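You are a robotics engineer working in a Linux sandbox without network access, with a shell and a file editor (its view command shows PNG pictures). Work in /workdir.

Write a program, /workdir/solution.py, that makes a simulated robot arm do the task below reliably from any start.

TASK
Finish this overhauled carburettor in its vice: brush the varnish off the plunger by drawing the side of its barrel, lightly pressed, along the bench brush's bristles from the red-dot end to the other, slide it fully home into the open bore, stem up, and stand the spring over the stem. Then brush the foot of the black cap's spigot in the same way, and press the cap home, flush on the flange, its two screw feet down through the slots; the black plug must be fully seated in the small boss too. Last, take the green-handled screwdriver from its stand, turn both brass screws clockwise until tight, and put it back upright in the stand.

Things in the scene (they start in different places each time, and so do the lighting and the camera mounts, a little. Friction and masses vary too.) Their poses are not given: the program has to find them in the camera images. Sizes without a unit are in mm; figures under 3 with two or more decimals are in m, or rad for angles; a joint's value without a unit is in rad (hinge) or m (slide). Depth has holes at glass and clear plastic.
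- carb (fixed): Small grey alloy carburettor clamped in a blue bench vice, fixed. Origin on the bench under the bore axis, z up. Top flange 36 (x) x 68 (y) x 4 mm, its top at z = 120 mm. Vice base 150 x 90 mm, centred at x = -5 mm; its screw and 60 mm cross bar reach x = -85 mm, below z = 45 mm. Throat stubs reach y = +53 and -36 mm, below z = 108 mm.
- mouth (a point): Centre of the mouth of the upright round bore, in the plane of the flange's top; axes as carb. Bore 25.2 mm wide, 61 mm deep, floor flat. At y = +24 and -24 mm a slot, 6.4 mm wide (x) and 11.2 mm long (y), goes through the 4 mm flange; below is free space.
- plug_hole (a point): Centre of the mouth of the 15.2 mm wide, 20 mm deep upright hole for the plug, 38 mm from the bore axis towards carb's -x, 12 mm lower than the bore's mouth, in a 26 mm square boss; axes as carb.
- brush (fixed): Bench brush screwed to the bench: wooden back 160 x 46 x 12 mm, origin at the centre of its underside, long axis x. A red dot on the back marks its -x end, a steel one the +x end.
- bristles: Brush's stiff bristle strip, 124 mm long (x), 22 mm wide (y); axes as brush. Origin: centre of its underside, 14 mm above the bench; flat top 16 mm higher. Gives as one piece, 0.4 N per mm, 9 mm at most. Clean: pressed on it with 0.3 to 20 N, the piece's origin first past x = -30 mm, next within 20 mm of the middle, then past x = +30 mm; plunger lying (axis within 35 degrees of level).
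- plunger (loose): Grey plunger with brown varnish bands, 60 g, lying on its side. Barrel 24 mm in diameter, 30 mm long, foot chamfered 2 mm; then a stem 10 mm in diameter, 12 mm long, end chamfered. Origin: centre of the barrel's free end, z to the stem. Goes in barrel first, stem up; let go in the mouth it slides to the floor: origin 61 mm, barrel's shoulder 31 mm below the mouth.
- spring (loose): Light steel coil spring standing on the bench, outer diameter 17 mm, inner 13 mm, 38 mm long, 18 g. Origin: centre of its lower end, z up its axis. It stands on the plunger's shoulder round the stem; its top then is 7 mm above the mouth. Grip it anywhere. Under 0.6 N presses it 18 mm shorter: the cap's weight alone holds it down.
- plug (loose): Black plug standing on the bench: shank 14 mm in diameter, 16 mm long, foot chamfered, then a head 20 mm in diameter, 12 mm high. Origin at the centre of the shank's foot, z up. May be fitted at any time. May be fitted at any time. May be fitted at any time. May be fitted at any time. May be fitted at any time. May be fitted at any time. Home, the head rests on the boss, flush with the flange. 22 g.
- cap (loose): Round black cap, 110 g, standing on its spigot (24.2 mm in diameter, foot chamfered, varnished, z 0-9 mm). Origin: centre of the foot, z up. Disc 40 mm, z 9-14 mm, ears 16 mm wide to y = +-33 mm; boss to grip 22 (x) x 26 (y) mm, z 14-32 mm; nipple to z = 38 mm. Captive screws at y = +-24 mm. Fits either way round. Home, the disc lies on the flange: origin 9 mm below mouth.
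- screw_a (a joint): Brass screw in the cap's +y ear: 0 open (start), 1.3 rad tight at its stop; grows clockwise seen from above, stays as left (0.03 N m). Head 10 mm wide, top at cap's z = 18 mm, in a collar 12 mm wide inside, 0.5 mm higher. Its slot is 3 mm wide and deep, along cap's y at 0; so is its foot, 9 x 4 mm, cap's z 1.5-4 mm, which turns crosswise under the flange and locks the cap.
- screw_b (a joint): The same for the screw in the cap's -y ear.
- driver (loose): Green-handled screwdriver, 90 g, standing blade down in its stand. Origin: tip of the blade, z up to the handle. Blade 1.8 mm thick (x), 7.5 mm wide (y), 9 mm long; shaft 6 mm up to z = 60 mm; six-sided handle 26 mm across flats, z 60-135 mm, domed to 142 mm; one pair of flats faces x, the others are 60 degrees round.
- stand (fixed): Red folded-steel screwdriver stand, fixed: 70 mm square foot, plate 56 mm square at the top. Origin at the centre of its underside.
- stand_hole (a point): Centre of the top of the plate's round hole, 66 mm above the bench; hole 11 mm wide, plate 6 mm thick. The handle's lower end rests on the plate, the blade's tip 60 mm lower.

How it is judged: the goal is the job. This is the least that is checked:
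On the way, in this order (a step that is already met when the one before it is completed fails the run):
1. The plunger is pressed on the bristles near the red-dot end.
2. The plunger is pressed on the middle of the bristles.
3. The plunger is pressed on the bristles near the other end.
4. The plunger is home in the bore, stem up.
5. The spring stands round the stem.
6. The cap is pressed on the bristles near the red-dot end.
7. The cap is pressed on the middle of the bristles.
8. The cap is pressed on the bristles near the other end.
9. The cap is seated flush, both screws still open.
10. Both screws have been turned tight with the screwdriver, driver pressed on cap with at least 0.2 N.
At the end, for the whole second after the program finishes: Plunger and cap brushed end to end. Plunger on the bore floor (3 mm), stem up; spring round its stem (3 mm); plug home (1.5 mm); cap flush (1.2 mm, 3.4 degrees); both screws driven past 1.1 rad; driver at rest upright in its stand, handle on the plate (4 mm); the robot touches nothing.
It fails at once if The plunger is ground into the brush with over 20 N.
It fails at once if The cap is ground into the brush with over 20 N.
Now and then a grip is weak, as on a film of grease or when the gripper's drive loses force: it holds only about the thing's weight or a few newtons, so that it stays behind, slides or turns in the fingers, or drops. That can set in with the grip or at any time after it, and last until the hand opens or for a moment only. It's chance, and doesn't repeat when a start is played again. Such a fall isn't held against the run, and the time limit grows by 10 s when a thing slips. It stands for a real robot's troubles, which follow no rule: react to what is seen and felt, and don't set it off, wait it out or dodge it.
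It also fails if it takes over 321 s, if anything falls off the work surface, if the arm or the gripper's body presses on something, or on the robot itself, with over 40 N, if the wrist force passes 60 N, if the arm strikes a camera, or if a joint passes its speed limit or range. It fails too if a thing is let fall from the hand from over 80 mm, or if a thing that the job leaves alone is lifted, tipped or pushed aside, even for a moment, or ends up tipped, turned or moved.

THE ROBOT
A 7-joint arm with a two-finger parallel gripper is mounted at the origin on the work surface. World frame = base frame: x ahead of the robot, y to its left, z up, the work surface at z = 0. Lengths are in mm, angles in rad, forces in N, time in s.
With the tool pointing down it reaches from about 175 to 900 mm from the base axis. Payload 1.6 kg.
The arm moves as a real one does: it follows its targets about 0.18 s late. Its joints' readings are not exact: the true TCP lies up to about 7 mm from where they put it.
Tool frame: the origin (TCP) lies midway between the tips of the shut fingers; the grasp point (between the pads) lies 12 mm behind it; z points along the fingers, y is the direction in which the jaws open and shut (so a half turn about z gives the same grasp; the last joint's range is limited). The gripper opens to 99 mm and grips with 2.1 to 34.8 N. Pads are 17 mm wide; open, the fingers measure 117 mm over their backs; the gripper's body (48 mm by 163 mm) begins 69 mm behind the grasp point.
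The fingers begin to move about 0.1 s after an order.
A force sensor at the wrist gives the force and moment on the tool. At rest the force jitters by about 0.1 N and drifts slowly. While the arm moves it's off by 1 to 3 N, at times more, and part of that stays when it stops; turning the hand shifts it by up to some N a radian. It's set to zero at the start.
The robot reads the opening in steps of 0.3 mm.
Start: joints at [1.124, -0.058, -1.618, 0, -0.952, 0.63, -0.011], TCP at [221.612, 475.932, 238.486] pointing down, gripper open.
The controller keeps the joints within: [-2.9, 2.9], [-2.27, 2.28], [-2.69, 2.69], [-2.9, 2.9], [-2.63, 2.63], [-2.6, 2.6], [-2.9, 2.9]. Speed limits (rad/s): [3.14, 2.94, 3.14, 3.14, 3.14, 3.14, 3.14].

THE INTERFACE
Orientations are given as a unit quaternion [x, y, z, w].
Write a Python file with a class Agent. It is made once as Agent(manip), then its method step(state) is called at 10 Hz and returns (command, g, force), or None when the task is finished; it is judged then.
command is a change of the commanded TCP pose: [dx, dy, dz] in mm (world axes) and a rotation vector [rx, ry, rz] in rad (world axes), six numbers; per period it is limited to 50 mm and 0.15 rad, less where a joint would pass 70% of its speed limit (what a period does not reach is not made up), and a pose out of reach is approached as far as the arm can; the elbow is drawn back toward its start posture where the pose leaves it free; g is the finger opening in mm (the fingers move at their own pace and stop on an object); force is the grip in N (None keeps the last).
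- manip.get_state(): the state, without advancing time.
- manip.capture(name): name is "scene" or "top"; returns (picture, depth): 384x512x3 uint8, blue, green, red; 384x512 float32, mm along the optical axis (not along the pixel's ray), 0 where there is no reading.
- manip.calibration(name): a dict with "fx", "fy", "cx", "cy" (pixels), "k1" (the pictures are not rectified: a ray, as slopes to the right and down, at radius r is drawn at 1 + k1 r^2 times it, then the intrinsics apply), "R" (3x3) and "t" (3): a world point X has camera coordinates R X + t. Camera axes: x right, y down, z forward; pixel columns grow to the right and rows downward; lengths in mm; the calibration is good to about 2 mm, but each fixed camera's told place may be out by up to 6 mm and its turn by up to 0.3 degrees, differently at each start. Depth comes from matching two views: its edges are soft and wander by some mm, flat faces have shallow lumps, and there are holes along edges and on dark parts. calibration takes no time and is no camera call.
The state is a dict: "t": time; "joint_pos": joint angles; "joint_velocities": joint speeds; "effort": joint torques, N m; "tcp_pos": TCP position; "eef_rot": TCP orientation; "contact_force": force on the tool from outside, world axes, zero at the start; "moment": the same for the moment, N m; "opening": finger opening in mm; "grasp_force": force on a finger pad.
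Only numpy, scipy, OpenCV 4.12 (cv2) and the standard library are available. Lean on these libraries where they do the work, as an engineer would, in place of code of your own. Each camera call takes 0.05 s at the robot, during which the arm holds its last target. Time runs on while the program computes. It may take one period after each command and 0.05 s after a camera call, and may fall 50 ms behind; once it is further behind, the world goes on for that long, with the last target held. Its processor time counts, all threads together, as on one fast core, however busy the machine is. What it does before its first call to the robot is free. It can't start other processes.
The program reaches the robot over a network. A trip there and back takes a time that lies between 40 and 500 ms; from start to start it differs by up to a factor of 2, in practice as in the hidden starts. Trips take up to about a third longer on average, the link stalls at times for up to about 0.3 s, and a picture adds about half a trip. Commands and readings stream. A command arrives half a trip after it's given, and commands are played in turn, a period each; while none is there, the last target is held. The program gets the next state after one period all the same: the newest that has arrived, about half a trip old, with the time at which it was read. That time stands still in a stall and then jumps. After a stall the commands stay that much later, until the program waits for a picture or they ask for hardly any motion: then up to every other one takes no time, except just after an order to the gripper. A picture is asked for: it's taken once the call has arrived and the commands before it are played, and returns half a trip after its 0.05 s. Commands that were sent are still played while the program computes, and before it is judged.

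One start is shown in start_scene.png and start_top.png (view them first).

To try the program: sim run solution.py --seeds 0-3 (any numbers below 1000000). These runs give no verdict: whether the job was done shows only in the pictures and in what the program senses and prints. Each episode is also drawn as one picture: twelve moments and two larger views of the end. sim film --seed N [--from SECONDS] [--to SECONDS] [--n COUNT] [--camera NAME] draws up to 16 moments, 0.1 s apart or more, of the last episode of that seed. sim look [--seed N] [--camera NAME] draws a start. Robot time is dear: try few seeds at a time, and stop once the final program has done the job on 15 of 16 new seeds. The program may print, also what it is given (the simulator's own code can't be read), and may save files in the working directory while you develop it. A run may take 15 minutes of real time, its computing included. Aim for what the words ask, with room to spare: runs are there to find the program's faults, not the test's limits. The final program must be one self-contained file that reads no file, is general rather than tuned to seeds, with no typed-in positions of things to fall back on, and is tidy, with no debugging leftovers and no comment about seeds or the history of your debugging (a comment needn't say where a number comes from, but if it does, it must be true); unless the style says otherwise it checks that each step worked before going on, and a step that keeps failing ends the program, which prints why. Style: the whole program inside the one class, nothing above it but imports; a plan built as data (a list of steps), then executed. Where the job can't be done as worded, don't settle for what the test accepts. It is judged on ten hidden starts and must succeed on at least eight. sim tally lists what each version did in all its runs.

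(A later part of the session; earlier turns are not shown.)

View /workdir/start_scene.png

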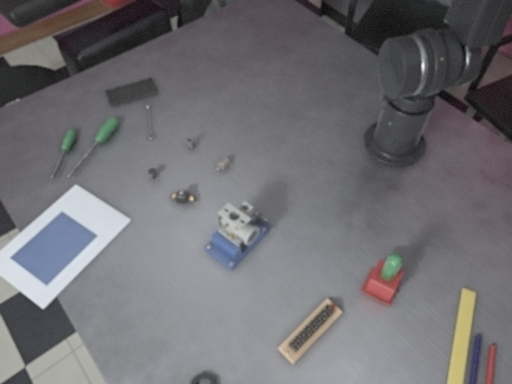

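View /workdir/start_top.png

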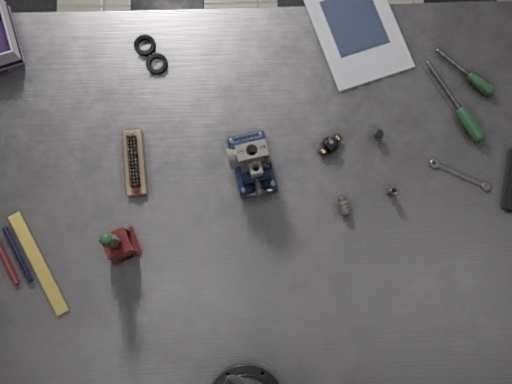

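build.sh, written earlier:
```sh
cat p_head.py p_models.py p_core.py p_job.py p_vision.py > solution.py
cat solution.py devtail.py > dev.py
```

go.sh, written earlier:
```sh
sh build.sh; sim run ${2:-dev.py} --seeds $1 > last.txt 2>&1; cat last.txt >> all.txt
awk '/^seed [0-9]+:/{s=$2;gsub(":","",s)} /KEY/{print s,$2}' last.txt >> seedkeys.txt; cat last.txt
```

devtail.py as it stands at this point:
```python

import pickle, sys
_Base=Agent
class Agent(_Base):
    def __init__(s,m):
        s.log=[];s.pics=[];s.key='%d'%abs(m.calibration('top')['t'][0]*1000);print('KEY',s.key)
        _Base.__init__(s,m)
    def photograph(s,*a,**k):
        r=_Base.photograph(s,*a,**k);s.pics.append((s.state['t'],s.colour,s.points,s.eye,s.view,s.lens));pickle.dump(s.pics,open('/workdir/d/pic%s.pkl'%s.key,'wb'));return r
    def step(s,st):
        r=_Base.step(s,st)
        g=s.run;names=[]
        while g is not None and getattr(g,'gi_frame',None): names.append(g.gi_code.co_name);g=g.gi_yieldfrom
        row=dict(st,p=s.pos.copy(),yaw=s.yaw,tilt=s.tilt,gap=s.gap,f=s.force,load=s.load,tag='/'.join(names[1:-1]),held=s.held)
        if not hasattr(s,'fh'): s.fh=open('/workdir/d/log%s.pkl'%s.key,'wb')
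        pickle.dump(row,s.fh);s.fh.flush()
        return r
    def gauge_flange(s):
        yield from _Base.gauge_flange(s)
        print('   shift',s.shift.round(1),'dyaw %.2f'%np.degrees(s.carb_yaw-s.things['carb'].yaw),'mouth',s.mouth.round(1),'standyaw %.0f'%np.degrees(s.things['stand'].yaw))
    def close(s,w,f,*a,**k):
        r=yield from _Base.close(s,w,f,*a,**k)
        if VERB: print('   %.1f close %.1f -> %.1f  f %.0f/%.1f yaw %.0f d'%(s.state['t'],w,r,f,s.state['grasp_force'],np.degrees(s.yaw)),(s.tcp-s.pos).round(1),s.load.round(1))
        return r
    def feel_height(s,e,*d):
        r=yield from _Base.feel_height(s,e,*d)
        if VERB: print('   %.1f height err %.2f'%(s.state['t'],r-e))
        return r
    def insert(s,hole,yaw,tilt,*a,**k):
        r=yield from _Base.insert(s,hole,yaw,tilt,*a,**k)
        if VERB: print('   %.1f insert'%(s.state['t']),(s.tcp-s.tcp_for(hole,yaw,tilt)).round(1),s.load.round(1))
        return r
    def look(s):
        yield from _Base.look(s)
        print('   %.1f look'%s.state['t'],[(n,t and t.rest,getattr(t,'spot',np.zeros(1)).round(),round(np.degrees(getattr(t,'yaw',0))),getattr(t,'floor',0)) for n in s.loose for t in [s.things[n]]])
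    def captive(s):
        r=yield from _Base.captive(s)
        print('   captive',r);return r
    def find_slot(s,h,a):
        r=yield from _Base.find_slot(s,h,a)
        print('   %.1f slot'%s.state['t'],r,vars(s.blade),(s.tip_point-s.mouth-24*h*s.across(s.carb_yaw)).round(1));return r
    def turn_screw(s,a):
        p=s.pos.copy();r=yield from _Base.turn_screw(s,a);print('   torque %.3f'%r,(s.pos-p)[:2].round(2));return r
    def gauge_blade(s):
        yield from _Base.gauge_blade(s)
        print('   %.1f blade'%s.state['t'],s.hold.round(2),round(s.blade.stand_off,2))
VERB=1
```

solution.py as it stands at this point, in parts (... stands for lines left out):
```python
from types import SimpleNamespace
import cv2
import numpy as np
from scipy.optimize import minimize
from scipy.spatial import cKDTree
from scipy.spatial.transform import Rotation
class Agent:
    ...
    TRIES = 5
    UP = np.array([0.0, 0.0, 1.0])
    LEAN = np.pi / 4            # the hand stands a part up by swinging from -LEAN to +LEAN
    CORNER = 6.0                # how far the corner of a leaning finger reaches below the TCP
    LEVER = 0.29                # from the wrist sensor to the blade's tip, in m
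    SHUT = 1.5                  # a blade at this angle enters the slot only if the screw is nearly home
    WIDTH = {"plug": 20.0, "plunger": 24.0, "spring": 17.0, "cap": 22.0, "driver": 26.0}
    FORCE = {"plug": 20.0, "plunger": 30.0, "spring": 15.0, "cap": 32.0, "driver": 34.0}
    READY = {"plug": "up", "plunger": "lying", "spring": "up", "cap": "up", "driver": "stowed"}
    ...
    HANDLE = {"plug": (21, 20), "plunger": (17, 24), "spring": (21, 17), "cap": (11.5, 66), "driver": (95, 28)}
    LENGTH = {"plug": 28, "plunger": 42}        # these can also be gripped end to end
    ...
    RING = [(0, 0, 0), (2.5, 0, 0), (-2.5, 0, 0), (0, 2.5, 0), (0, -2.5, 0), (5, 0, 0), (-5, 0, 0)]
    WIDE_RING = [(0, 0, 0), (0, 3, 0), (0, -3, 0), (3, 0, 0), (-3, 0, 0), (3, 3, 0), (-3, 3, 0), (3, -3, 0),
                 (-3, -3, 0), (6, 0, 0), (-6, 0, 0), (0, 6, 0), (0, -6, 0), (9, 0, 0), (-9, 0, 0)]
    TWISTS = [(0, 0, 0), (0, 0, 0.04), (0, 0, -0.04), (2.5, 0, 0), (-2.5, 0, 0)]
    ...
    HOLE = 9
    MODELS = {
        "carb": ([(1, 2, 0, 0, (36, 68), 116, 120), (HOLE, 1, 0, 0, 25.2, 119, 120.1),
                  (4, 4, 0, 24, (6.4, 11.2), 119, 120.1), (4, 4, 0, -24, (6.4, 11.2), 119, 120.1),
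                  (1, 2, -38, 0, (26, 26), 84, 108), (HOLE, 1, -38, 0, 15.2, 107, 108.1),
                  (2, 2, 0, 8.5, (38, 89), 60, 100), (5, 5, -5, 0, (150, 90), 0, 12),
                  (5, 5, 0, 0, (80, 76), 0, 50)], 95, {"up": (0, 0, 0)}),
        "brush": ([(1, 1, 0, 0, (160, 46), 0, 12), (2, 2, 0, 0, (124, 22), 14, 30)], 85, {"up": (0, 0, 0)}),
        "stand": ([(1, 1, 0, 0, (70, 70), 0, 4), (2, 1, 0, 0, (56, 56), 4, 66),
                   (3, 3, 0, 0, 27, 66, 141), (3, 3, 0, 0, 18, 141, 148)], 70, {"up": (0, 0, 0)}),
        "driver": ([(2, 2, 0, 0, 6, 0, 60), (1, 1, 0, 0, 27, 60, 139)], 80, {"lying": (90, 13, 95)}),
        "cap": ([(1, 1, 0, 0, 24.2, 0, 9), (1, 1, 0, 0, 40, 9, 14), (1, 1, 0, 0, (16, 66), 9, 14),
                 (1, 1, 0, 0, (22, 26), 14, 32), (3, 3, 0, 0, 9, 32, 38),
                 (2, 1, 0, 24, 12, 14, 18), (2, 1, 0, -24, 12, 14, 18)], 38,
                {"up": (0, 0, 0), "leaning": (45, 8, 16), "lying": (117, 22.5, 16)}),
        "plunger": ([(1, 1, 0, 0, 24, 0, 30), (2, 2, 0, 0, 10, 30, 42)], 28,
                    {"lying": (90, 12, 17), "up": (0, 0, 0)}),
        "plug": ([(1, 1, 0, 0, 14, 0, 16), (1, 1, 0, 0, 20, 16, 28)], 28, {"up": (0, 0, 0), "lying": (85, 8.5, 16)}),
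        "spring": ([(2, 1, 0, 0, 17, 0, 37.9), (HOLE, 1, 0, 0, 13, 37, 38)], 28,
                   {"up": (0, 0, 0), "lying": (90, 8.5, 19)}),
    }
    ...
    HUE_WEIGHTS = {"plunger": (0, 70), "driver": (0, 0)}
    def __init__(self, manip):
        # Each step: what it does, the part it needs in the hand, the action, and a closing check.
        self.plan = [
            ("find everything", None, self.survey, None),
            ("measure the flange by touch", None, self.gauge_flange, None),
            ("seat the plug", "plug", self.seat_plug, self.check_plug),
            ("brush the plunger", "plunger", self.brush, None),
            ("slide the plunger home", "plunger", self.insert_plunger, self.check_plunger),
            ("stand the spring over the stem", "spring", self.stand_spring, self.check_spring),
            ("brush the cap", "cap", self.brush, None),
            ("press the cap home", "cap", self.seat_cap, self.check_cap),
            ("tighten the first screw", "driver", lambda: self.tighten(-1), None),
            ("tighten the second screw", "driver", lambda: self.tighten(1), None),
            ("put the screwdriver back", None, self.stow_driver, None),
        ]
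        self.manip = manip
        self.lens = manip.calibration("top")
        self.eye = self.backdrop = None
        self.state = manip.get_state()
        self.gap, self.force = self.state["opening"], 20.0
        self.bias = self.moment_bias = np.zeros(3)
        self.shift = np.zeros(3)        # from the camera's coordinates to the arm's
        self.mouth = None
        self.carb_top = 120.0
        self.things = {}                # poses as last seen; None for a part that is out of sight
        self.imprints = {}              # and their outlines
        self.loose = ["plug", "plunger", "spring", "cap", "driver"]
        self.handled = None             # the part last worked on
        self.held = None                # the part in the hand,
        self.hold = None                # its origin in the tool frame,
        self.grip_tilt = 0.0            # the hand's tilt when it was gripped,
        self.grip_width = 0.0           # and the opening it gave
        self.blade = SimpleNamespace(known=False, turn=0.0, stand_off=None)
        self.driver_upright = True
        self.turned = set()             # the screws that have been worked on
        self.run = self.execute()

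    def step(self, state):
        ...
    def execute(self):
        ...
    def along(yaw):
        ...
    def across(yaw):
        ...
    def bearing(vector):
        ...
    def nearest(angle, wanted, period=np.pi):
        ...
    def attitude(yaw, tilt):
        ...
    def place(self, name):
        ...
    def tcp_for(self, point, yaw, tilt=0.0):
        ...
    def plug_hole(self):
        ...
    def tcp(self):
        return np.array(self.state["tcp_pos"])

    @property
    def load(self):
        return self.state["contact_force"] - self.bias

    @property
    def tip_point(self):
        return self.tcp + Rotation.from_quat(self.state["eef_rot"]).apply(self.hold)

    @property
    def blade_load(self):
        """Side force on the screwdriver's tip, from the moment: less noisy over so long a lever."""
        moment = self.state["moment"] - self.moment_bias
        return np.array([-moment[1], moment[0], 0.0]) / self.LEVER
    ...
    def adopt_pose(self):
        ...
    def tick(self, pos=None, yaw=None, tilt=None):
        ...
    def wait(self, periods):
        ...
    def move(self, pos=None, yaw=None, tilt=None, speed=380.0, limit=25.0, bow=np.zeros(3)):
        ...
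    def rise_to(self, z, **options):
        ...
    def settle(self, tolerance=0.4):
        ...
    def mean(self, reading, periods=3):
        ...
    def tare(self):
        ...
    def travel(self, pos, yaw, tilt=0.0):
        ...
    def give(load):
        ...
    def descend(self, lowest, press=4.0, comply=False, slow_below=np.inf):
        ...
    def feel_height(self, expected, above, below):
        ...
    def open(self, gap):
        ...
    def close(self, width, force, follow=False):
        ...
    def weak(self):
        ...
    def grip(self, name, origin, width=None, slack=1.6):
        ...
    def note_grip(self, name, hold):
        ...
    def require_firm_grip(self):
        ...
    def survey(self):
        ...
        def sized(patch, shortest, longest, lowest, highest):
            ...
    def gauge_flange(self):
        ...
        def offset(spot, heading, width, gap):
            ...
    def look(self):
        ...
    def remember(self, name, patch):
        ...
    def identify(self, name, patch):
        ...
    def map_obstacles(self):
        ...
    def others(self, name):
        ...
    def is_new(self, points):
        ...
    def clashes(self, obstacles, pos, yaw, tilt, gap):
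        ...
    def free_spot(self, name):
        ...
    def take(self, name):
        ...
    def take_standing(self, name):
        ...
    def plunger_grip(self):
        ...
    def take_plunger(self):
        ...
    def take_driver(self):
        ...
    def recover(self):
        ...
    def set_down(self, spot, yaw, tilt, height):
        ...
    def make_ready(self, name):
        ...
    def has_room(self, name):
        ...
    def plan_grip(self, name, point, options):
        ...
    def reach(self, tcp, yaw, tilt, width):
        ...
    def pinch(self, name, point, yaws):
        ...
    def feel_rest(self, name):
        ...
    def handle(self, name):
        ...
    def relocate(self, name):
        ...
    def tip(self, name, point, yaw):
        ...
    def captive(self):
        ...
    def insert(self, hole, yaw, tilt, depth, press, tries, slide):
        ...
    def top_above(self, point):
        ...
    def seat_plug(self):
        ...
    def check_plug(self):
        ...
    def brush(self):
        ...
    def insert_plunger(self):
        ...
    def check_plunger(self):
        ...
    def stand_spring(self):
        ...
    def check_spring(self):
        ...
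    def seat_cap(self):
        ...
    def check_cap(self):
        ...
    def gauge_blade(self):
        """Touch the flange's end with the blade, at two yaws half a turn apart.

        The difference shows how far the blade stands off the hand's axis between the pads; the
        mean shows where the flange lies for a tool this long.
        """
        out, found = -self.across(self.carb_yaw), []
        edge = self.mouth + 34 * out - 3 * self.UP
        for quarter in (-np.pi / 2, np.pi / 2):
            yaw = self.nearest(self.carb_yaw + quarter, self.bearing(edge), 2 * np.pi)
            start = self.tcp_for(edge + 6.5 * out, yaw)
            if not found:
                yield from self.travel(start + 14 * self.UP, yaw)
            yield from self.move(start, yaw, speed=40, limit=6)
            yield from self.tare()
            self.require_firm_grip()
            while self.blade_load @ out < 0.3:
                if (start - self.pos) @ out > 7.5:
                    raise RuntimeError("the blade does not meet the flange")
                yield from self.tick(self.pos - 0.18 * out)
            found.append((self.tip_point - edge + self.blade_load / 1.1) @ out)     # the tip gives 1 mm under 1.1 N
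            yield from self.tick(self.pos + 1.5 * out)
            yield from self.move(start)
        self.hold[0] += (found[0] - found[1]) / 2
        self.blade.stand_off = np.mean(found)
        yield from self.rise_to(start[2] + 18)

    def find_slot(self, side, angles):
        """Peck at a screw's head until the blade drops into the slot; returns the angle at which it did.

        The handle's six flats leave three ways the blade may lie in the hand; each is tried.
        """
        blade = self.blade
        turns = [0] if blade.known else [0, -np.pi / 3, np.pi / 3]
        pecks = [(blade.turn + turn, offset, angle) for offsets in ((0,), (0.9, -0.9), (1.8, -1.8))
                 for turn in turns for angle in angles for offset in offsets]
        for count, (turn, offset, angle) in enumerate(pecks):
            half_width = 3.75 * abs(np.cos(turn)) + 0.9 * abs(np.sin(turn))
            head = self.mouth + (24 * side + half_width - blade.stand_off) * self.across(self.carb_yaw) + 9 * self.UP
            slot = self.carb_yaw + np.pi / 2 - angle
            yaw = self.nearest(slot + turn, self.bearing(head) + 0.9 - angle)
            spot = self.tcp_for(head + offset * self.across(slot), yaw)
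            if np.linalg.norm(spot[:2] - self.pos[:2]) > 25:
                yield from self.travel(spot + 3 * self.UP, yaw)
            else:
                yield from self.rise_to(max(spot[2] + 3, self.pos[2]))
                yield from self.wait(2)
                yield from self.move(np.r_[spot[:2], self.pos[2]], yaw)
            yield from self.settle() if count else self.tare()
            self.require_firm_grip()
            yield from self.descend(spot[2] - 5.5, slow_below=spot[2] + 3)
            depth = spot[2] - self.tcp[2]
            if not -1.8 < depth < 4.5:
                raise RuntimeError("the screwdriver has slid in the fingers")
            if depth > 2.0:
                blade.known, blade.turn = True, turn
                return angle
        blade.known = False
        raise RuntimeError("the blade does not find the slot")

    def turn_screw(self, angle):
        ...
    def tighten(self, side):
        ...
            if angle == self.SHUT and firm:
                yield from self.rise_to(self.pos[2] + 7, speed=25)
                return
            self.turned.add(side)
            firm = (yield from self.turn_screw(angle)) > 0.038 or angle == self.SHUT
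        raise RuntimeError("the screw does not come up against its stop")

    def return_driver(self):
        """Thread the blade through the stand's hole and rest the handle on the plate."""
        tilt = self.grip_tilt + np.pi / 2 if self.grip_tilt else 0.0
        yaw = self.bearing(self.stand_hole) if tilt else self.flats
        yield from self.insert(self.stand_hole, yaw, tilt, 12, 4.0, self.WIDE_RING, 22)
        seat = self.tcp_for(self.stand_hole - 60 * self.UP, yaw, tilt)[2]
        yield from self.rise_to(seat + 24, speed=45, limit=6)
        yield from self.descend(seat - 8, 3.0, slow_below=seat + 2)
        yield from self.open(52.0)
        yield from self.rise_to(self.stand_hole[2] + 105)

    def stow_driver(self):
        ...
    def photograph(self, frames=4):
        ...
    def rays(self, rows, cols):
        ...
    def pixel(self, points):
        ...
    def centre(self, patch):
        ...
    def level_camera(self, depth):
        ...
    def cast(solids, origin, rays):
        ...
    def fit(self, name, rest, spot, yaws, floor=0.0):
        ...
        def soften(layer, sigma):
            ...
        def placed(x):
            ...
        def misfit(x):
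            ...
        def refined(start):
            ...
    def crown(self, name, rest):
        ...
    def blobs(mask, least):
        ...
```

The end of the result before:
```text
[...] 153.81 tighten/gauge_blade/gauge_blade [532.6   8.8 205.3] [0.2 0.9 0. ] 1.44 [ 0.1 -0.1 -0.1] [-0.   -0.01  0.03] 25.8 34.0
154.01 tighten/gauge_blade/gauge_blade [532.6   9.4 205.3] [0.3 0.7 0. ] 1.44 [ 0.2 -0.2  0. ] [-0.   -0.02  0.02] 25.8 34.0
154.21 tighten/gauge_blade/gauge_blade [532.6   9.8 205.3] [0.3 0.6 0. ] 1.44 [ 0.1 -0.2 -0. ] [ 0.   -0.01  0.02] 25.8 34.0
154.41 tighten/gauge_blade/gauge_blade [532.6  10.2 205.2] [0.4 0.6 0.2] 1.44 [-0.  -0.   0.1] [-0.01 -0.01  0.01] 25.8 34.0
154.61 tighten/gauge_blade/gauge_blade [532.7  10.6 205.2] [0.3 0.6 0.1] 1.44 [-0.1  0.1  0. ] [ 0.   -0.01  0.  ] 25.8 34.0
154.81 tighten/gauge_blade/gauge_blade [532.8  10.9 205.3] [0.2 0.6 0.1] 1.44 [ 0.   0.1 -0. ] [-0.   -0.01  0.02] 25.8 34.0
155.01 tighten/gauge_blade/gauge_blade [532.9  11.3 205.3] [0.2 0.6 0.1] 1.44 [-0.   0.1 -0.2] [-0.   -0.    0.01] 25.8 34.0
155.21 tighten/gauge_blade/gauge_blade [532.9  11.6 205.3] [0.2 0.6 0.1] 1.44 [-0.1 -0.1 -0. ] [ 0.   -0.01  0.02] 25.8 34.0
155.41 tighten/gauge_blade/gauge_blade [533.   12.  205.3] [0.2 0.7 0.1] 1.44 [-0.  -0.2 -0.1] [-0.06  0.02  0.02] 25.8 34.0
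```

```bash
cd /workdir && python3 - <<'E'
s=open('p_job.py').read()
a=s.index('    def find_slot('); b=s.index('    def return_driver(self):')
s=s[:a]+'''    def find_slot(self, side, angles, aside=0.0):
        """Peck at a screw's head until the blade drops into the slot; returns the angle at which it did.

        The handle's six flats leave three ways the blade may lie in the hand; each is tried.
        """
        blade = self.blade
        if blade.stand_off is None:
            yield from self.gauge_blade()
        middle = self.mouth + side * (24 * self.across(self.carb_yaw) + aside * self.along(self.carb_yaw)) + 9 * self.UP
        turns = [0] if blade.known else [0, -np.pi / 3, np.pi / 3]
        pecks = [(blade.turn + turn, offset, angle) for offsets in ((0,), (0.9, -0.9), (1.8, -1.8))
                 for turn in turns for angle in angles for offset in offsets]
        for count, (turn, offset, angle) in enumerate(pecks):
            half_width = 3.75 * abs(np.cos(turn)) + 0.9 * abs(np.sin(turn))
            head = middle + (half_width - blade.stand_off) * self.across(self.carb_yaw)
            slot = self.carb_yaw + np.pi / 2 - angle
            yaw = self.nearest(slot + turn, self.bearing(head) + 0.9 - angle)
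            spot = self.tcp_for(head + offset * self.across(slot), yaw)
            if np.linalg.norm(spot[:2] - self.pos[:2]) > 25:
                yield from self.travel(spot + 3 * self.UP, yaw)
            else:
                yield from self.rise_to(max(spot[2] + 3, self.pos[2]))
                yield from self.wait(2)
                yield from self.move(np.r_[spot[:2], self.pos[2]], yaw)
            yield from self.settle() if count else self.tare()
            self.require_firm_grip()
            yield from self.descend(spot[2] - 5.5, slow_below=spot[2] + 3)
            depth = spot[2] - self.tcp[2]       # 0.5 on the head, 3 in the slot
            if depth > 4.5 or self.hold[2] - depth > 91:
                raise RuntimeError("the screwdriver has slid in the fingers")
            if depth > 2.0:
                blade.known, blade.turn = True, turn
                return angle
            if depth < -0.2:    # it has slid down a little, but the grip bore this peck: measure it again
                self.hold[2] += 0.5 - depth
                blade.stand_off = None
                return (yield from self.find_slot(side, angles, aside))
        blade.known = False
        raise RuntimeError("the blade does not find the slot")

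    def turn_screw(self, angle):
        """Turn the screw under the blade from an angle to its stop; returns the torque it bears there.

        The hand gives way across the slot, and is held as by a spring along it, where the blade
        would cam out. It presses hard enough to keep the cap from turning with the screw. It ends
        above the screw, the blade at an angle of 1.6 rad.
        """
        start, rest, level, torques = self.yaw + angle, self.tip_point, self.tcp[2], []
        end = 2.15      # the blade leads the screw by about 0.5 rad, and by more at the stop
        turning = np.pad(np.linspace(angle, end, int((end - angle) / 0.06)), (7, 12), "edge")
        for turn in np.r_[turning, np.pad(np.linspace(end, 1.6, 8), (0, 3), "edge")]:
            along = self.along(self.carb_yaw + np.pi / 2 - np.clip(turn - 0.5, angle, 1.3))
            astray = ((rest - self.tip_point) @ along) * along
            rest = self.tip_point + astray
            pos = self.tcp_for(self.pos + self.turn.apply(self.hold), start - turn)
            pos += 0.07 * self.blade_load + 0.1 * astray
            pos[2] = max(pos[2] + 0.015 * (self.load[2] - 13), level - 2.5)
            yield from self.tick(pos, start - turn)
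            torques.append(self.state["moment"][2])
        yield from self.move(np.r_[self.tcp[:2], level + 6], speed=25)
        yield from self.wait(4)
        idle = yield from self.mean("moment", 6)
        return np.mean(torques[len(turning) - 6:len(turning) + 2]) - idle[2]

    def tighten(self, side):
        """Turn a screw home and prove it: the blade must drop into its slot again, past the closed angle.

        The screw must also have borne more than its running friction of 0.03 N m, unless it was
        found closed to begin with. Further tries allow for the cap having turned in its slots.
        """
        if side in self.turned and not self.blade.known:    # learn how the blade lies where the angle is sure
            yield from self.find_slot(-side, (1.3 if -side in self.turned else 0.0,))
        for aside in (0.0, 0.8, -0.8, 0.0):
            angle = yield from self.find_slot(side, (1.3, 0.65, 0.0) if side in self.turned else (0.0,), aside)
            self.turned.add(side)
            level = self.tcp[2]
            torque = yield from self.turn_screw(angle)
            yield from self.tare()
            yield from self.descend(level - 2.5, slow_below=level + 4)
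            entered = abs(self.tcp[2] - level) < 0.8
            yield from self.rise_to(level + 6, speed=25)
            if entered and (torque > 0.038 or angle == 1.3):
                return
        raise RuntimeError("the screw does not come up against its stop")

'''+s[b:]
open('p_job.py','w').write(s)
s=open('p_head.py').read()
import re
s=re.sub(r"    SHUT = .*\n","",s)
open('p_head.py','w').write(s)
s=open('devtail.py').read()
s=s.replace("def find_slot(s,h,a):","def find_slot(s,h,a,x=0):").replace("_Base.find_slot(s,h,a)","_Base.find_slot(s,h,a,x)").replace("vars(s.blade),","round(s.blade.turn,2),")
open('devtail.py','w').write(s)
E
sh build.sh; awk 'length>120{print FILENAME":"FNR": "length}' solution.py;  sh go.sh 109,111-113 | grep -v "close\|height err\|insert\|captive"
```

```text
seed 109: ran (227.11 s, 0.22 s of it while the program computed)
  peaks (forces smoothed over 0.04 s; joint_speed as a share of its limit): {'wrist_N': 18.01, 'joint_speed': 0.56}
  printed:
    KEY 6293
      0.7 s  done: find everything
       shift [2.6 6.2 3.4] dyaw 0.83 mouth [537.8  48.8 123.4] standyaw 1
     19.8 s  done: measure the flange by touch
     42.2 s  done: seat the plug
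     61.4 s  done: brush the plunger
     74.4 s  done: slide the plunger home
     95.5 s  done: stand the spring over the stem
    116.5 s  done: brush the cap
    129.6 s  done: press the cap home
       160.3 blade [-1.  0. 85.] 2.38
       167.8 slot 0.0 -1.05 [0.3 0.3 6.1]
       torque 0.033 [0.9  1.78]
       181.9 slot 1.3 -1.05 [-0.4  0.3  6. ]
       torque 0.026 [ 1.06 -0.2 ]
    190.9 s  done: tighten the first screw
       196.5 slot 0.0 -1.05 [0.4 0.4 6. ]
       torque 0.064 [0.98 1.11]
    207.7 s  done: tighten the second screw
       225.8 look [('driver', 'stowed', array([0.]), 0, 0)]
    225.8 s  done: put the screwdriver back
seed 111: ran (210.75 s, 0.21 s of it while the program computed)
  peaks (forces smoothed over 0.04 s; joint_speed as a share of its limit): {'wrist_N': 20.46, 'joint_speed': 0.56}
  printed:
    KEY 597
      0.6 s  done: find everything
       shift [0.3 8.3 3.3] dyaw 0.43 mouth [512.9 -15.4 123.3] standyaw 14
     19.6 s  done: measure the flange by touch
     42.4 s  done: seat the plug
     61.2 s  done: brush the plunger
     74.1 s  done: slide the plunger home
     94.8 s  done: stand the spring over the stem
    115.4 s  done: brush the cap
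    129.1 s  done: press the cap home
       155.7 blade [-0.84  0.   85.  ] 2.37
       162.9 slot 0.0 -1.05 [0.2 0.2 5.9]
       torque 0.061 [0.23 1.84]
    174.1 s  done: tighten the first screw
       179.6 slot 0.0 -1.05 [0.2 0.3 6. ]
       torque 0.062 [0.08 2.17]
    190.8 s  done: tighten the second screw
       209.4 look [('driver', 'stowed', array([0.]), 0, 0)]
    209.4 s  done: put the screwdriver back
seed 112: ran (237.51 s, 0.28 s of it while the program computed)
  peaks (forces smoothed over 0.04 s; joint_speed as a share of its limit): {'wrist_N': 17.93, 'joint_speed': 0.6}
  printed:
    KEY 60778
      0.6 s  done: find everything
       shift [7.7 0.5 3.4] dyaw 0.03 mouth [510.   49.1 123.4] standyaw 17
     19.5 s  done: measure the flange by touch
       37.2 look [('plug', 'unsure', array([ 589., -313.]), 3, 0.0), ('plunger', 'lying', array([ 404., -207.]), 6, 0.0), ('spring', 'up', array([ 454., -379.]), -2, 0.0), ('cap', 'up', array([ 542., -212.]), 9, 0.0), ('driver', 'stowed', array([0.]), 0, 0)]
     69.7 s  done: seat the plug
     88.7 s  done: brush the plunger
    101.4 s  done: slide the plunger home
    122.5 s  done: stand the spring over the stem
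    141.4 s  done: brush the cap
    155.0 s  done: press the cap home
       185.9 blade [-1.22  0.   85.  ] 3.56
       189.7 slot 0.0 0.0 [0.3 0.2 6. ]
       torque 0.059 [-0.55  2.52]
    200.7 s  done: tighten the first screw
       206.1 slot 0.0 0.0 [0.4 0.3 6.1]
       torque 0.048 [-0.35  2.54]
    217.2 s  done: tighten the second screw
       236.2 look [('driver', 'stowed', array([0.]), 0, 0)]
    236.2 s  done: put the screwdriver back
seed 113: ran (225.02 s, 0.2 s of it while the program computed)
  peaks (forces smoothed over 0.04 s; joint_speed as a share of its limit): {'wrist_N': 12.06, 'joint_speed': 0.6}
  printed:
    KEY 48894
      0.7 s  done: find everything
       shift [-1.4  2.4  3.3] dyaw 0.46 mouth [507.5 -17.2 123.3] standyaw 12
     19.9 s  done: measure the flange by touch
     44.0 s  done: seat the plug
     63.2 s  done: brush the plunger
     76.2 s  done: slide the plunger home
     96.5 s  done: stand the spring over the stem
    116.6 s  done: brush the cap
    131.0 s  done: press the cap home
       169.4 blade [-0.46  0.   85.  ] 2.35
       176.9 slot 0.0 -1.05 [0.2 0.2 6. ]
       torque 0.058 [0.22 1.04]
    188.2 s  done: tighten the first screw
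       193.8 slot 0.0 -1.05 [0.3 0.3 5.9]
       torque 0.054 [0.05 1.35]
    205.1 s  done: tighten the second screw
       223.6 look [('driver', 'stowed', array([0.]), 0, 0)]
    223.6 s  done: put the screwdriver back
seed 109 drawn, picture: /workdir/pics/film_63_109.png
seed 111 drawn, picture: /workdir/pics/film_63_111.png
seed 112 drawn, picture: /workdir/pics/film_63_112.png
seed 113 drawn, picture: /workdir/pics/film_63_113.png
4 run
```

```bash
cd /workdir && python3 - <<'E'
s=open('p_job.py').read()
s=s.replace("found.append((self.tip_point - edge + self.blade_load / 1.1) @ out)     # the tip gives 1 mm under 1.1 N","found.append((self.tip_point + self.blade_load / self.FLEX - edge) @ out)")
s=s.replace("        yield from self.move(np.r_[self.tcp[:2], level + 6], speed=25)\n","        yield from self.move(np.r_[(self.tcp + self.blade_load / self.FLEX)[:2], level + 6], speed=25)\n")
open('p_job.py','w').write(s)
s=open('p_head.py').read()
s=s.replace("    WIDTH = {","    FLEX = 1.1                  # side force that moves the blade's tip 1 mm unseen by the joints\n    WIDTH = {")
open('p_head.py','w').write(s)
s=open('p_core.py').read()
s=s.replace("""    def tip_point(self):
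""","""    def tip_point(self):
        \"\"\"Where the readings put the held part's origin.\"\"\"
""")
s=s.replace("        self.blade = SimpleNamespace(known=False, turn=0.0, stand_off=None)\n","        self.blade = SimpleNamespace(known=False, turn=0.0, stand_off=None)     # how it lies in the hand\n")
open('p_core.py','w').write(s)
E
sh build.sh; awk 'length>120{print FILENAME":"FNR": "length}' solution.py; python3 -m pyflakes solution.py; wc -l solution.py; grep -n -i "seed\|debug\|open(\"\|pickle" solution.py
python3 - <<'E'
import re
s=open('/workdir/solution.py').read()
for n in re.findall(r'def (\w+)',s)+re.findall(r'^    ([A-Z_]+) =',s,re.M):
    if len(re.findall(r'\b'+n+r'\b',s))<2: print('unused',n)
for n in set(re.findall(r'self\.(\w+)',s)):
    if len(re.findall(r'\b'+n+r'\b',s))<2: print('once',n)
E
sed -n '/def gauge_blade/,/def find_slot/p' solution.py; sim run solution.py --seeds 200-203 2>&1 | tee final.txt
```

```text
1242 solution.py
unused __init__
    def gauge_blade(self):
        """Touch the flange's end with the blade, at two yaws half a turn apart.

        The difference shows how far the blade stands off the hand's axis between the pads; the
        mean shows where the flange lies for a tool this long.
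        """
        out, found = -self.across(self.carb_yaw), []
        edge = self.mouth + 34 * out - 3 * self.UP
        for quarter in (-np.pi / 2, np.pi / 2):
            yaw = self.nearest(self.carb_yaw + quarter, self.bearing(edge), 2 * np.pi)
            start = self.tcp_for(edge + 6.5 * out, yaw)
            if not found:
                yield from self.travel(start + 14 * self.UP, yaw)
            yield from self.move(start, yaw, speed=40, limit=6)
            yield from self.tare()
            self.require_firm_grip()
            while self.blade_load @ out < 0.3:
                if (start - self.pos) @ out > 7.5:
                    raise RuntimeError("the blade does not meet the flange")
                yield from self.tick(self.pos - 0.18 * out)
            found.append((self.tip_point + self.blade_load / self.FLEX - edge) @ out)
            yield from self.tick(self.pos + 1.5 * out)
            yield from self.move(start)
        self.hold[0] += (found[0] - found[1]) / 2
        self.blade.stand_off = np.mean(found)
        yield from self.rise_to(start[2] + 18)

    def find_slot(self, side, angles, aside=0.0):
seed 200: ran (219.12 s, 0.18 s of it while the program computed)
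  peaks (forces smoothed over 0.04 s; joint_speed as a share of its limit): {'wrist_N': 17.62, 'joint_speed': 0.59}
  printed:
      0.6 s  done: find everything
     19.4 s  done: measure the flange by touch
     42.9 s  done: seat the plug
     61.6 s  done: brush the plunger
     74.0 s  done: slide the plunger home
     95.1 s  done: stand the spring over the stem
    113.8 s  done: brush the cap
    127.4 s  done: press the cap home
    183.9 s  done: tighten the first screw
    200.1 s  done: tighten the second screw
    217.5 s  done: put the screwdriver back
seed 201: ran (210.47 s, 0.19 s of it while the program computed)
  peaks (forces smoothed over 0.04 s; joint_speed as a share of its limit): {'wrist_N': 11.81, 'joint_speed': 0.54}
  printed:
      0.6 s  done: find everything
     19.4 s  done: measure the flange by touch
     42.7 s  done: seat the plug
     61.8 s  done: brush the plunger
     74.5 s  done: slide the plunger home
     94.8 s  done: stand the spring over the stem
    116.2 s  done: brush the cap
    129.9 s  done: press the cap home
    175.2 s  done: tighten the first screw
    191.6 s  done: tighten the second screw
    209.1 s  done: put the screwdriver back
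seed 202: ran (211.24 s, 0.22 s of it while the program computed)
  peaks (forces smoothed over 0.04 s; joint_speed as a share of its limit): {'wrist_N': 11.7, 'joint_speed': 0.58}
  printed:
      0.7 s  done: find everything
     19.5 s  done: measure the flange by touch
     42.8 s  done: seat the plug
     61.3 s  done: brush the plunger
     74.1 s  done: slide the plunger home
     94.4 s  done: stand the spring over the stem
    115.5 s  done: brush the cap
    129.0 s  done: press the cap home
    174.9 s  done: tighten the first screw
    191.9 s  done: tighten the second screw
    209.9 s  done: put the screwdriver back
seed 203: ran (212.43 s, 0.2 s of it while the program computed)
  peaks (forces smoothed over 0.04 s; joint_speed as a share of its limit): {'wrist_N': 16.36, 'joint_speed': 0.58}
  printed:
      0.7 s  done: find everything
     19.9 s  done: measure the flange by touch
     42.9 s  done: seat the plug
     62.3 s  done: brush the plunger
     74.8 s  done: slide the plunger home
     94.7 s  done: stand the spring over the stem
    115.6 s  done: brush the cap
    129.7 s  done: press the cap home
    175.7 s  done: tighten the first screw
    192.3 s  done: tighten the second screw
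    211.1 s  done: put the screwdriver back
seed 200 drawn, picture: /workdir/pics/film_67_200.png
seed 201 drawn, picture: /workdir/pics/film_67_201.png
seed 202 drawn, picture: /workdir/pics/film_67_202.png
seed 203 drawn, picture: /workdir/pics/film_67_203.png
4 run
```

```bash
cd /workdir && sim run solution.py --seeds 204-209 2>&1 | tee -a final.txt | grep -v "done: \(find\|measure\|seat\|brush\|slide\|stand\)\|drawn\|printed"
```

View /workdir/pics/film_67_200.png

```text
seed 204: ran (251.96 s, 0.18 s of it while the program computed)
  peaks (forces smoothed over 0.04 s; joint_speed as a share of its limit): {'wrist_N': 16.3, 'joint_speed': 0.54}
     56.5 s  could not brush the plunger: the plunger has shifted 3.0 mm in the fingers
    157.9 s  done: press the cap home
    205.4 s  done: tighten the first screw
    233.5 s  done: tighten the second screw
    250.6 s  done: put the screwdriver back
seed 205: ran (235.05 s, 0.17 s of it while the program computed)
  peaks (forces smoothed over 0.04 s; joint_speed as a share of its limit): {'wrist_N': 15.09, 'joint_speed': 0.61}
     57.0 s  could not brush the plunger: the plunger has shifted 4.1 mm in the fingers
    152.7 s  done: press the cap home
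    197.8 s  done: tighten the first screw
    214.2 s  done: tighten the second screw
    233.7 s  done: put the screwdriver back
seed 206: ran (216.4 s, 0.19 s of it while the program computed)
  peaks (forces smoothed over 0.04 s; joint_speed as a share of its limit): {'wrist_N': 12.21, 'joint_speed': 0.61}
    126.9 s  done: press the cap home
    179.1 s  done: tighten the first screw
    195.3 s  done: tighten the second screw
    215.0 s  done: put the screwdriver back
seed 207: ran (212.76 s, 0.18 s of it while the program computed)
  peaks (forces smoothed over 0.04 s; joint_speed as a share of its limit): {'wrist_N': 17.13, 'joint_speed': 0.56}
    130.0 s  done: press the cap home
    175.7 s  done: tighten the first screw
    192.6 s  done: tighten the second screw
    211.4 s  done: put the screwdriver back
seed 208: ran (256.07 s, 0.18 s of it while the program computed)
  peaks (forces smoothed over 0.04 s; joint_speed as a share of its limit): {'wrist_N': 12.22, 'joint_speed': 0.55}
    129.4 s  done: press the cap home
    149.8 s  could not tighten the first screw: the blade does not meet the flange
    218.9 s  done: tighten the first screw
    235.5 s  done: tighten the second screw
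    254.7 s  done: put the screwdriver back
seed 209: ran (212.79 s, 0.19 s of it while the program computed)
  peaks (forces smoothed over 0.04 s; joint_speed as a share of its limit): {'wrist_N': 20.59, 'joint_speed': 0.64}
    130.4 s  done: press the cap home
    175.8 s  done: tighten the first screw
    192.3 s  done: tighten the second screw
    211.4 s  done: put the screwdriver back
6 run
```

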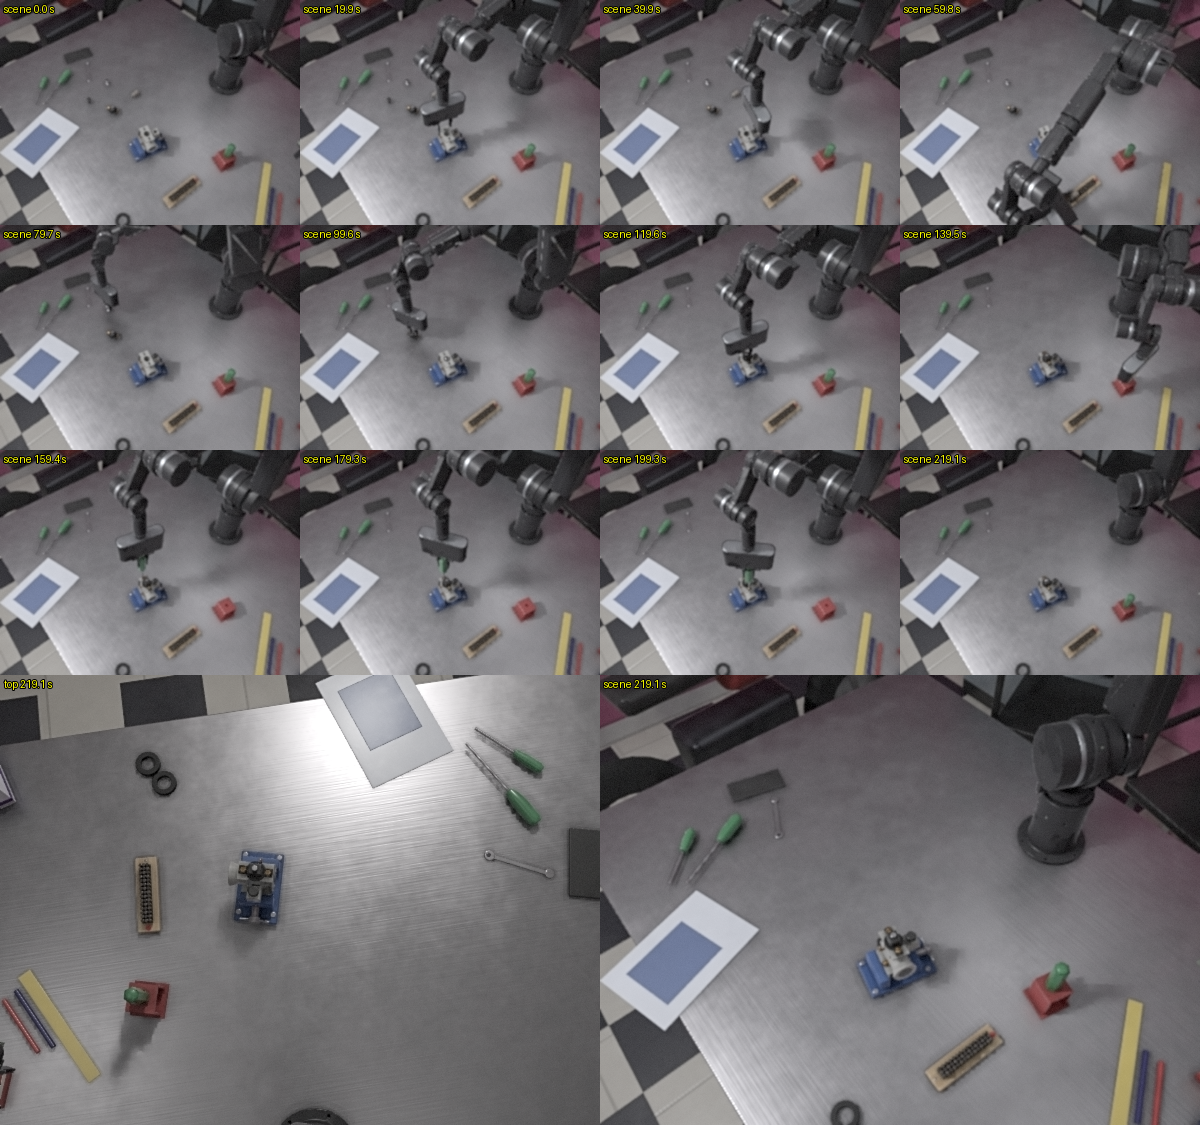

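```bash
cd /workdir && sim film --seed 208 --from 139 --to 166 --n 12; sim run solution.py --seeds 210-215 2>&1 | tee -a final.txt | grep -v "done: \(find\|measure\|seat\|brush\|slide\|stand\)\|printed"; sim tally | tail -12
```

```text
picture: /workdir/pics/part_3_208.png
seed 210: ran (207.22 s, 0.2 s of it while the program computed)
  peaks (forces smoothed over 0.04 s; joint_speed as a share of its limit): {'wrist_N': 18.84, 'joint_speed': 0.56}
    130.8 s  done: press the cap home
    171.0 s  done: tighten the first screw
    188.4 s  done: tighten the second screw
    205.9 s  done: put the screwdriver back
seed 211: ran (220.77 s, 0.21 s of it while the program computed)
  peaks (forces smoothed over 0.04 s; joint_speed as a share of its limit): {'wrist_N': 16.81, 'joint_speed': 0.57}
    128.0 s  done: press the cap home
    182.4 s  done: tighten the first screw
    199.1 s  done: tighten the second screw
    219.4 s  done: put the screwdriver back
seed 212: ran (212.72 s, 0.2 s of it while the program computed)
  peaks (forces smoothed over 0.04 s; joint_speed as a share of its limit): {'wrist_N': 15.06, 'joint_speed': 0.58}
    129.3 s  done: press the cap home
    174.6 s  done: tighten the first screw
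    192.2 s  done: tighten the second screw
    211.3 s  done: put the screwdriver back
seed 213: ran (225.97 s, 0.21 s of it while the program computed)
  peaks (forces smoothed over 0.04 s; joint_speed as a share of its limit): {'wrist_N': 16.66, 'joint_speed': 0.57}
    130.9 s  done: press the cap home
    182.7 s  done: tighten the first screw
    199.3 s  done: tighten the second screw
    224.6 s  done: put the screwdriver back
seed 214: ran (264.48 s, 0.2 s of it while the program computed)
  peaks (forces smoothed over 0.04 s; joint_speed as a share of its limit): {'wrist_N': 21.56, 'joint_speed': 0.55}
    131.3 s  done: press the cap home
    228.3 s  done: tighten the first screw
    245.4 s  done: tighten the second screw
    263.1 s  done: put the screwdriver back
seed 215: ran (209.13 s, 0.21 s of it while the program computed)
  peaks (forces smoothed over 0.04 s; joint_speed as a share of its limit): {'wrist_N': 11.55, 'joint_speed': 0.56}
    128.3 s  done: press the cap home
    174.0 s  done: tighten the first screw
    190.6 s  done: tighten the second screw
    207.8 s  done: put the screwdriver back
seed 210 drawn, picture: /workdir/pics/film_79_210.png
seed 211 drawn, picture: /workdir/pics/film_79_211.png
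seed 212 drawn, picture: /workdir/pics/film_79_212.png
seed 213 drawn, picture: /workdir/pics/film_79_213.png
seed 214 drawn, picture: /workdir/pics/film_79_214.png
seed 215 drawn, picture: /workdir/pics/film_79_215.png
6 run
version 12, fault.py: 2 runs, on seeds 8,11; peak wrist force 22 N, highest fall 33 mm
version 13, dev.py: 6 runs, on seeds 100-105; peak wrist force 22 N, highest fall 32 mm
version 14, exp.py: 2 runs, on seeds 104-105; peak wrist force 12 N, highest fall 0 mm
version 15, exp.py: 1 runs, on seeds 104; peak wrist force 12 N, highest fall 0 mm
version 16, exp.py: 1 runs, on seeds 105; peak wrist force 8 N, highest fall 0 mm
version 17, exp.py: 2 runs, on seeds 104-105; peak wrist force 12 N, highest fall 0 mm
version 18, exp.py: 1 runs, on seeds 106; peak wrist force 20 N, highest fall 0 mm
version 19, exp.py: 2 runs, on seeds 105-106; peak wrist force 20 N, highest fall 3 mm
version 20, exp.py: 2 runs, on seeds 105-106; peak wrist force 20 N, highest fall 0 mm
version 21, dev.py: 4 runs, on seeds 107-110; peak wrist force 18 N, highest fall 33 mm
version 22, dev.py: 4 runs, on seeds 109,111-113; peak wrist force 20 N, highest fall 30 mm
version 23, solution.py as it stands: 16 runs, on seeds 200-215; peak wrist force 22 N, highest fall 39 mm
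```

View /workdir/pics/part_3_208.png

```bash
cd /workdir && python3 - <<'E'
import cv2,glob,numpy as np
T=[]
for s in range(200,216):
    f=sorted(glob.glob('pics/film_*_%d.png'%s))[-1];im=cv2.imread(f)
    t=cv2.resize(im[675+130:675+420,40:480],None,fx=.9,fy=.9);cv2.putText(t,str(s),(5,20),0,.6,(0,255,255),2);T.append(t)
cv2.imwrite('z.png',np.vstack([np.hstack(T[i:i+4]) for i in range(0,16,4)]))
E
grep -c "put the screwdriver back" final.txt; grep "could not\|Giving" final.txt; sim film --seed 214 --from 132 --to 228 --n 16
```

View /workdir/z.png

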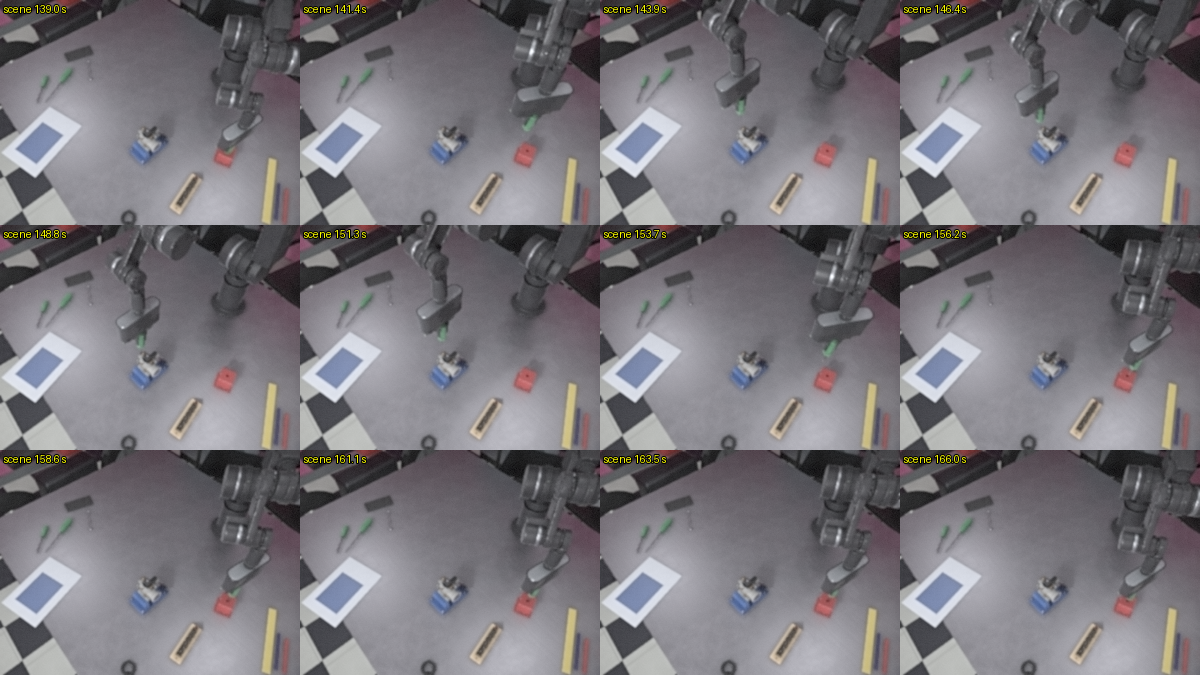

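```text
16
     56.5 s  could not brush the plunger: the plunger has shifted 3.0 mm in the fingers
     57.0 s  could not brush the plunger: the plunger has shifted 4.1 mm in the fingers
    149.8 s  could not tighten the first screw: the blade does not meet the flange
picture: /workdir/pics/part_4_214.png
```

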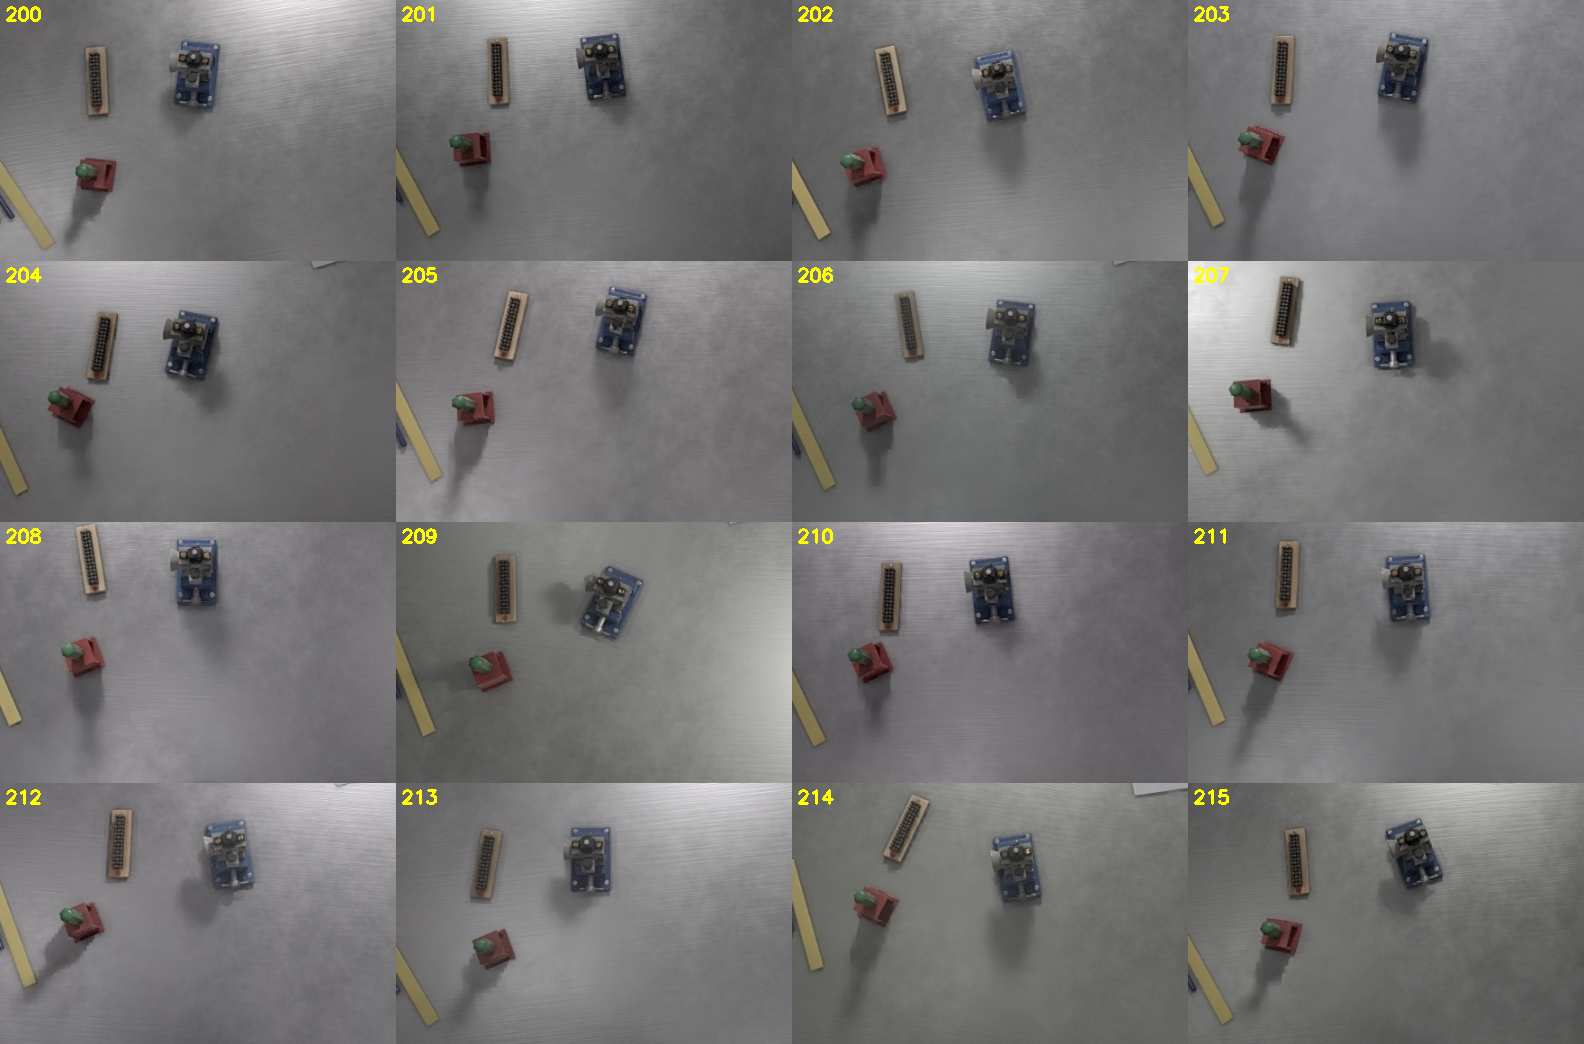

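View /workdir/pics/part_4_214.png

```bash
cd /workdir && sim tally | tail -1; head -12 solution.py; grep -n "^[^ ]" solution.py; grep -o "wrist_N': [0-9.]*, 'joint_speed': [0-9.]*" final.txt | sort -k4 | tail -1
```

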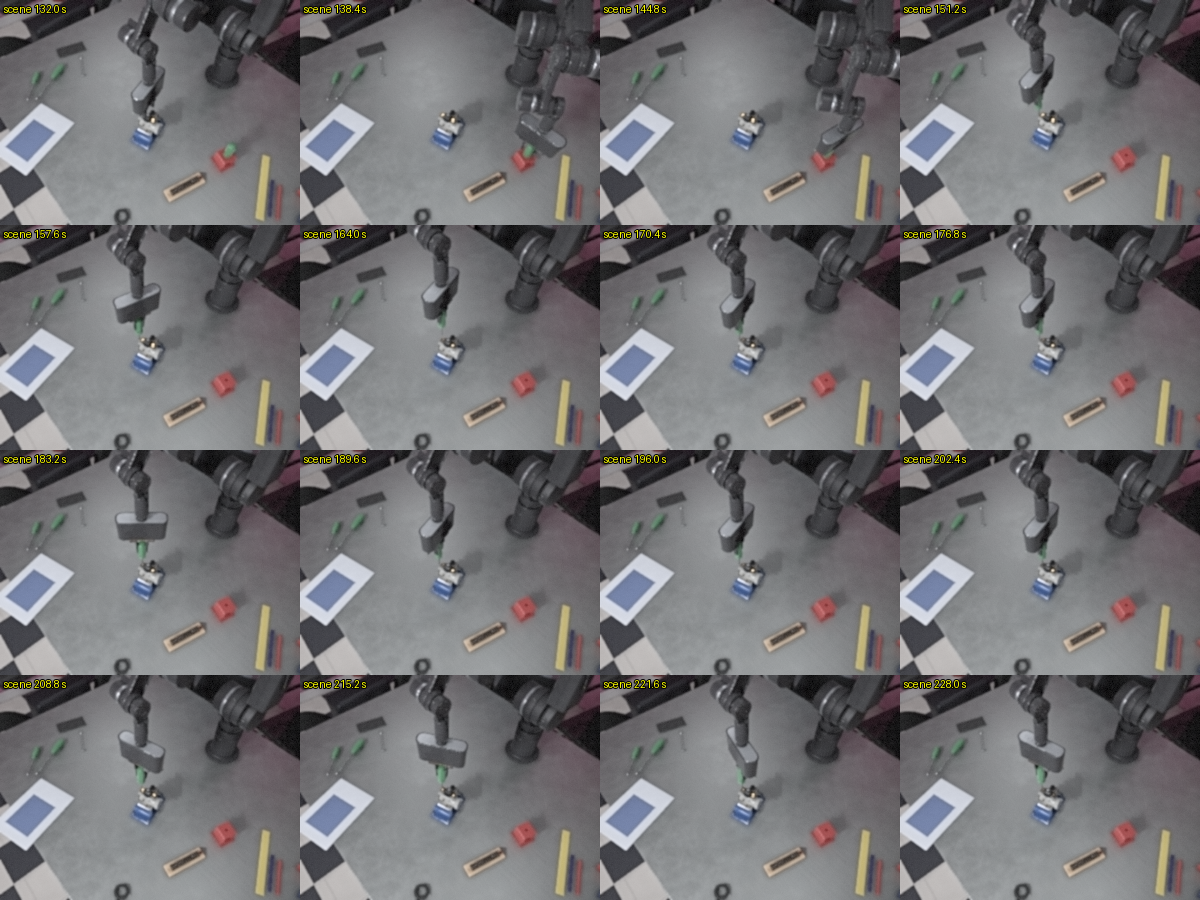

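```text
version 23, solution.py as it stands: 16 runs, on seeds 200-215; peak wrist force 22 N, highest fall 39 mm
from types import SimpleNamespace

import cv2
import numpy as np
from scipy.optimize import minimize
from scipy.spatial import cKDTree
from scipy.spatial.transform import Rotation


class Agent:
    """Finishes the carburettor: the top camera finds things, touch does the fine work.

1:from types import SimpleNamespace
3:import cv2
4:import numpy as np
5:from scipy.optimize import minimize
6:from scipy.spatial import cKDTree
7:from scipy.spatial.transform import Rotation
10:class Agent:
wrist_N': 20.59, 'joint_speed': 0.64
```

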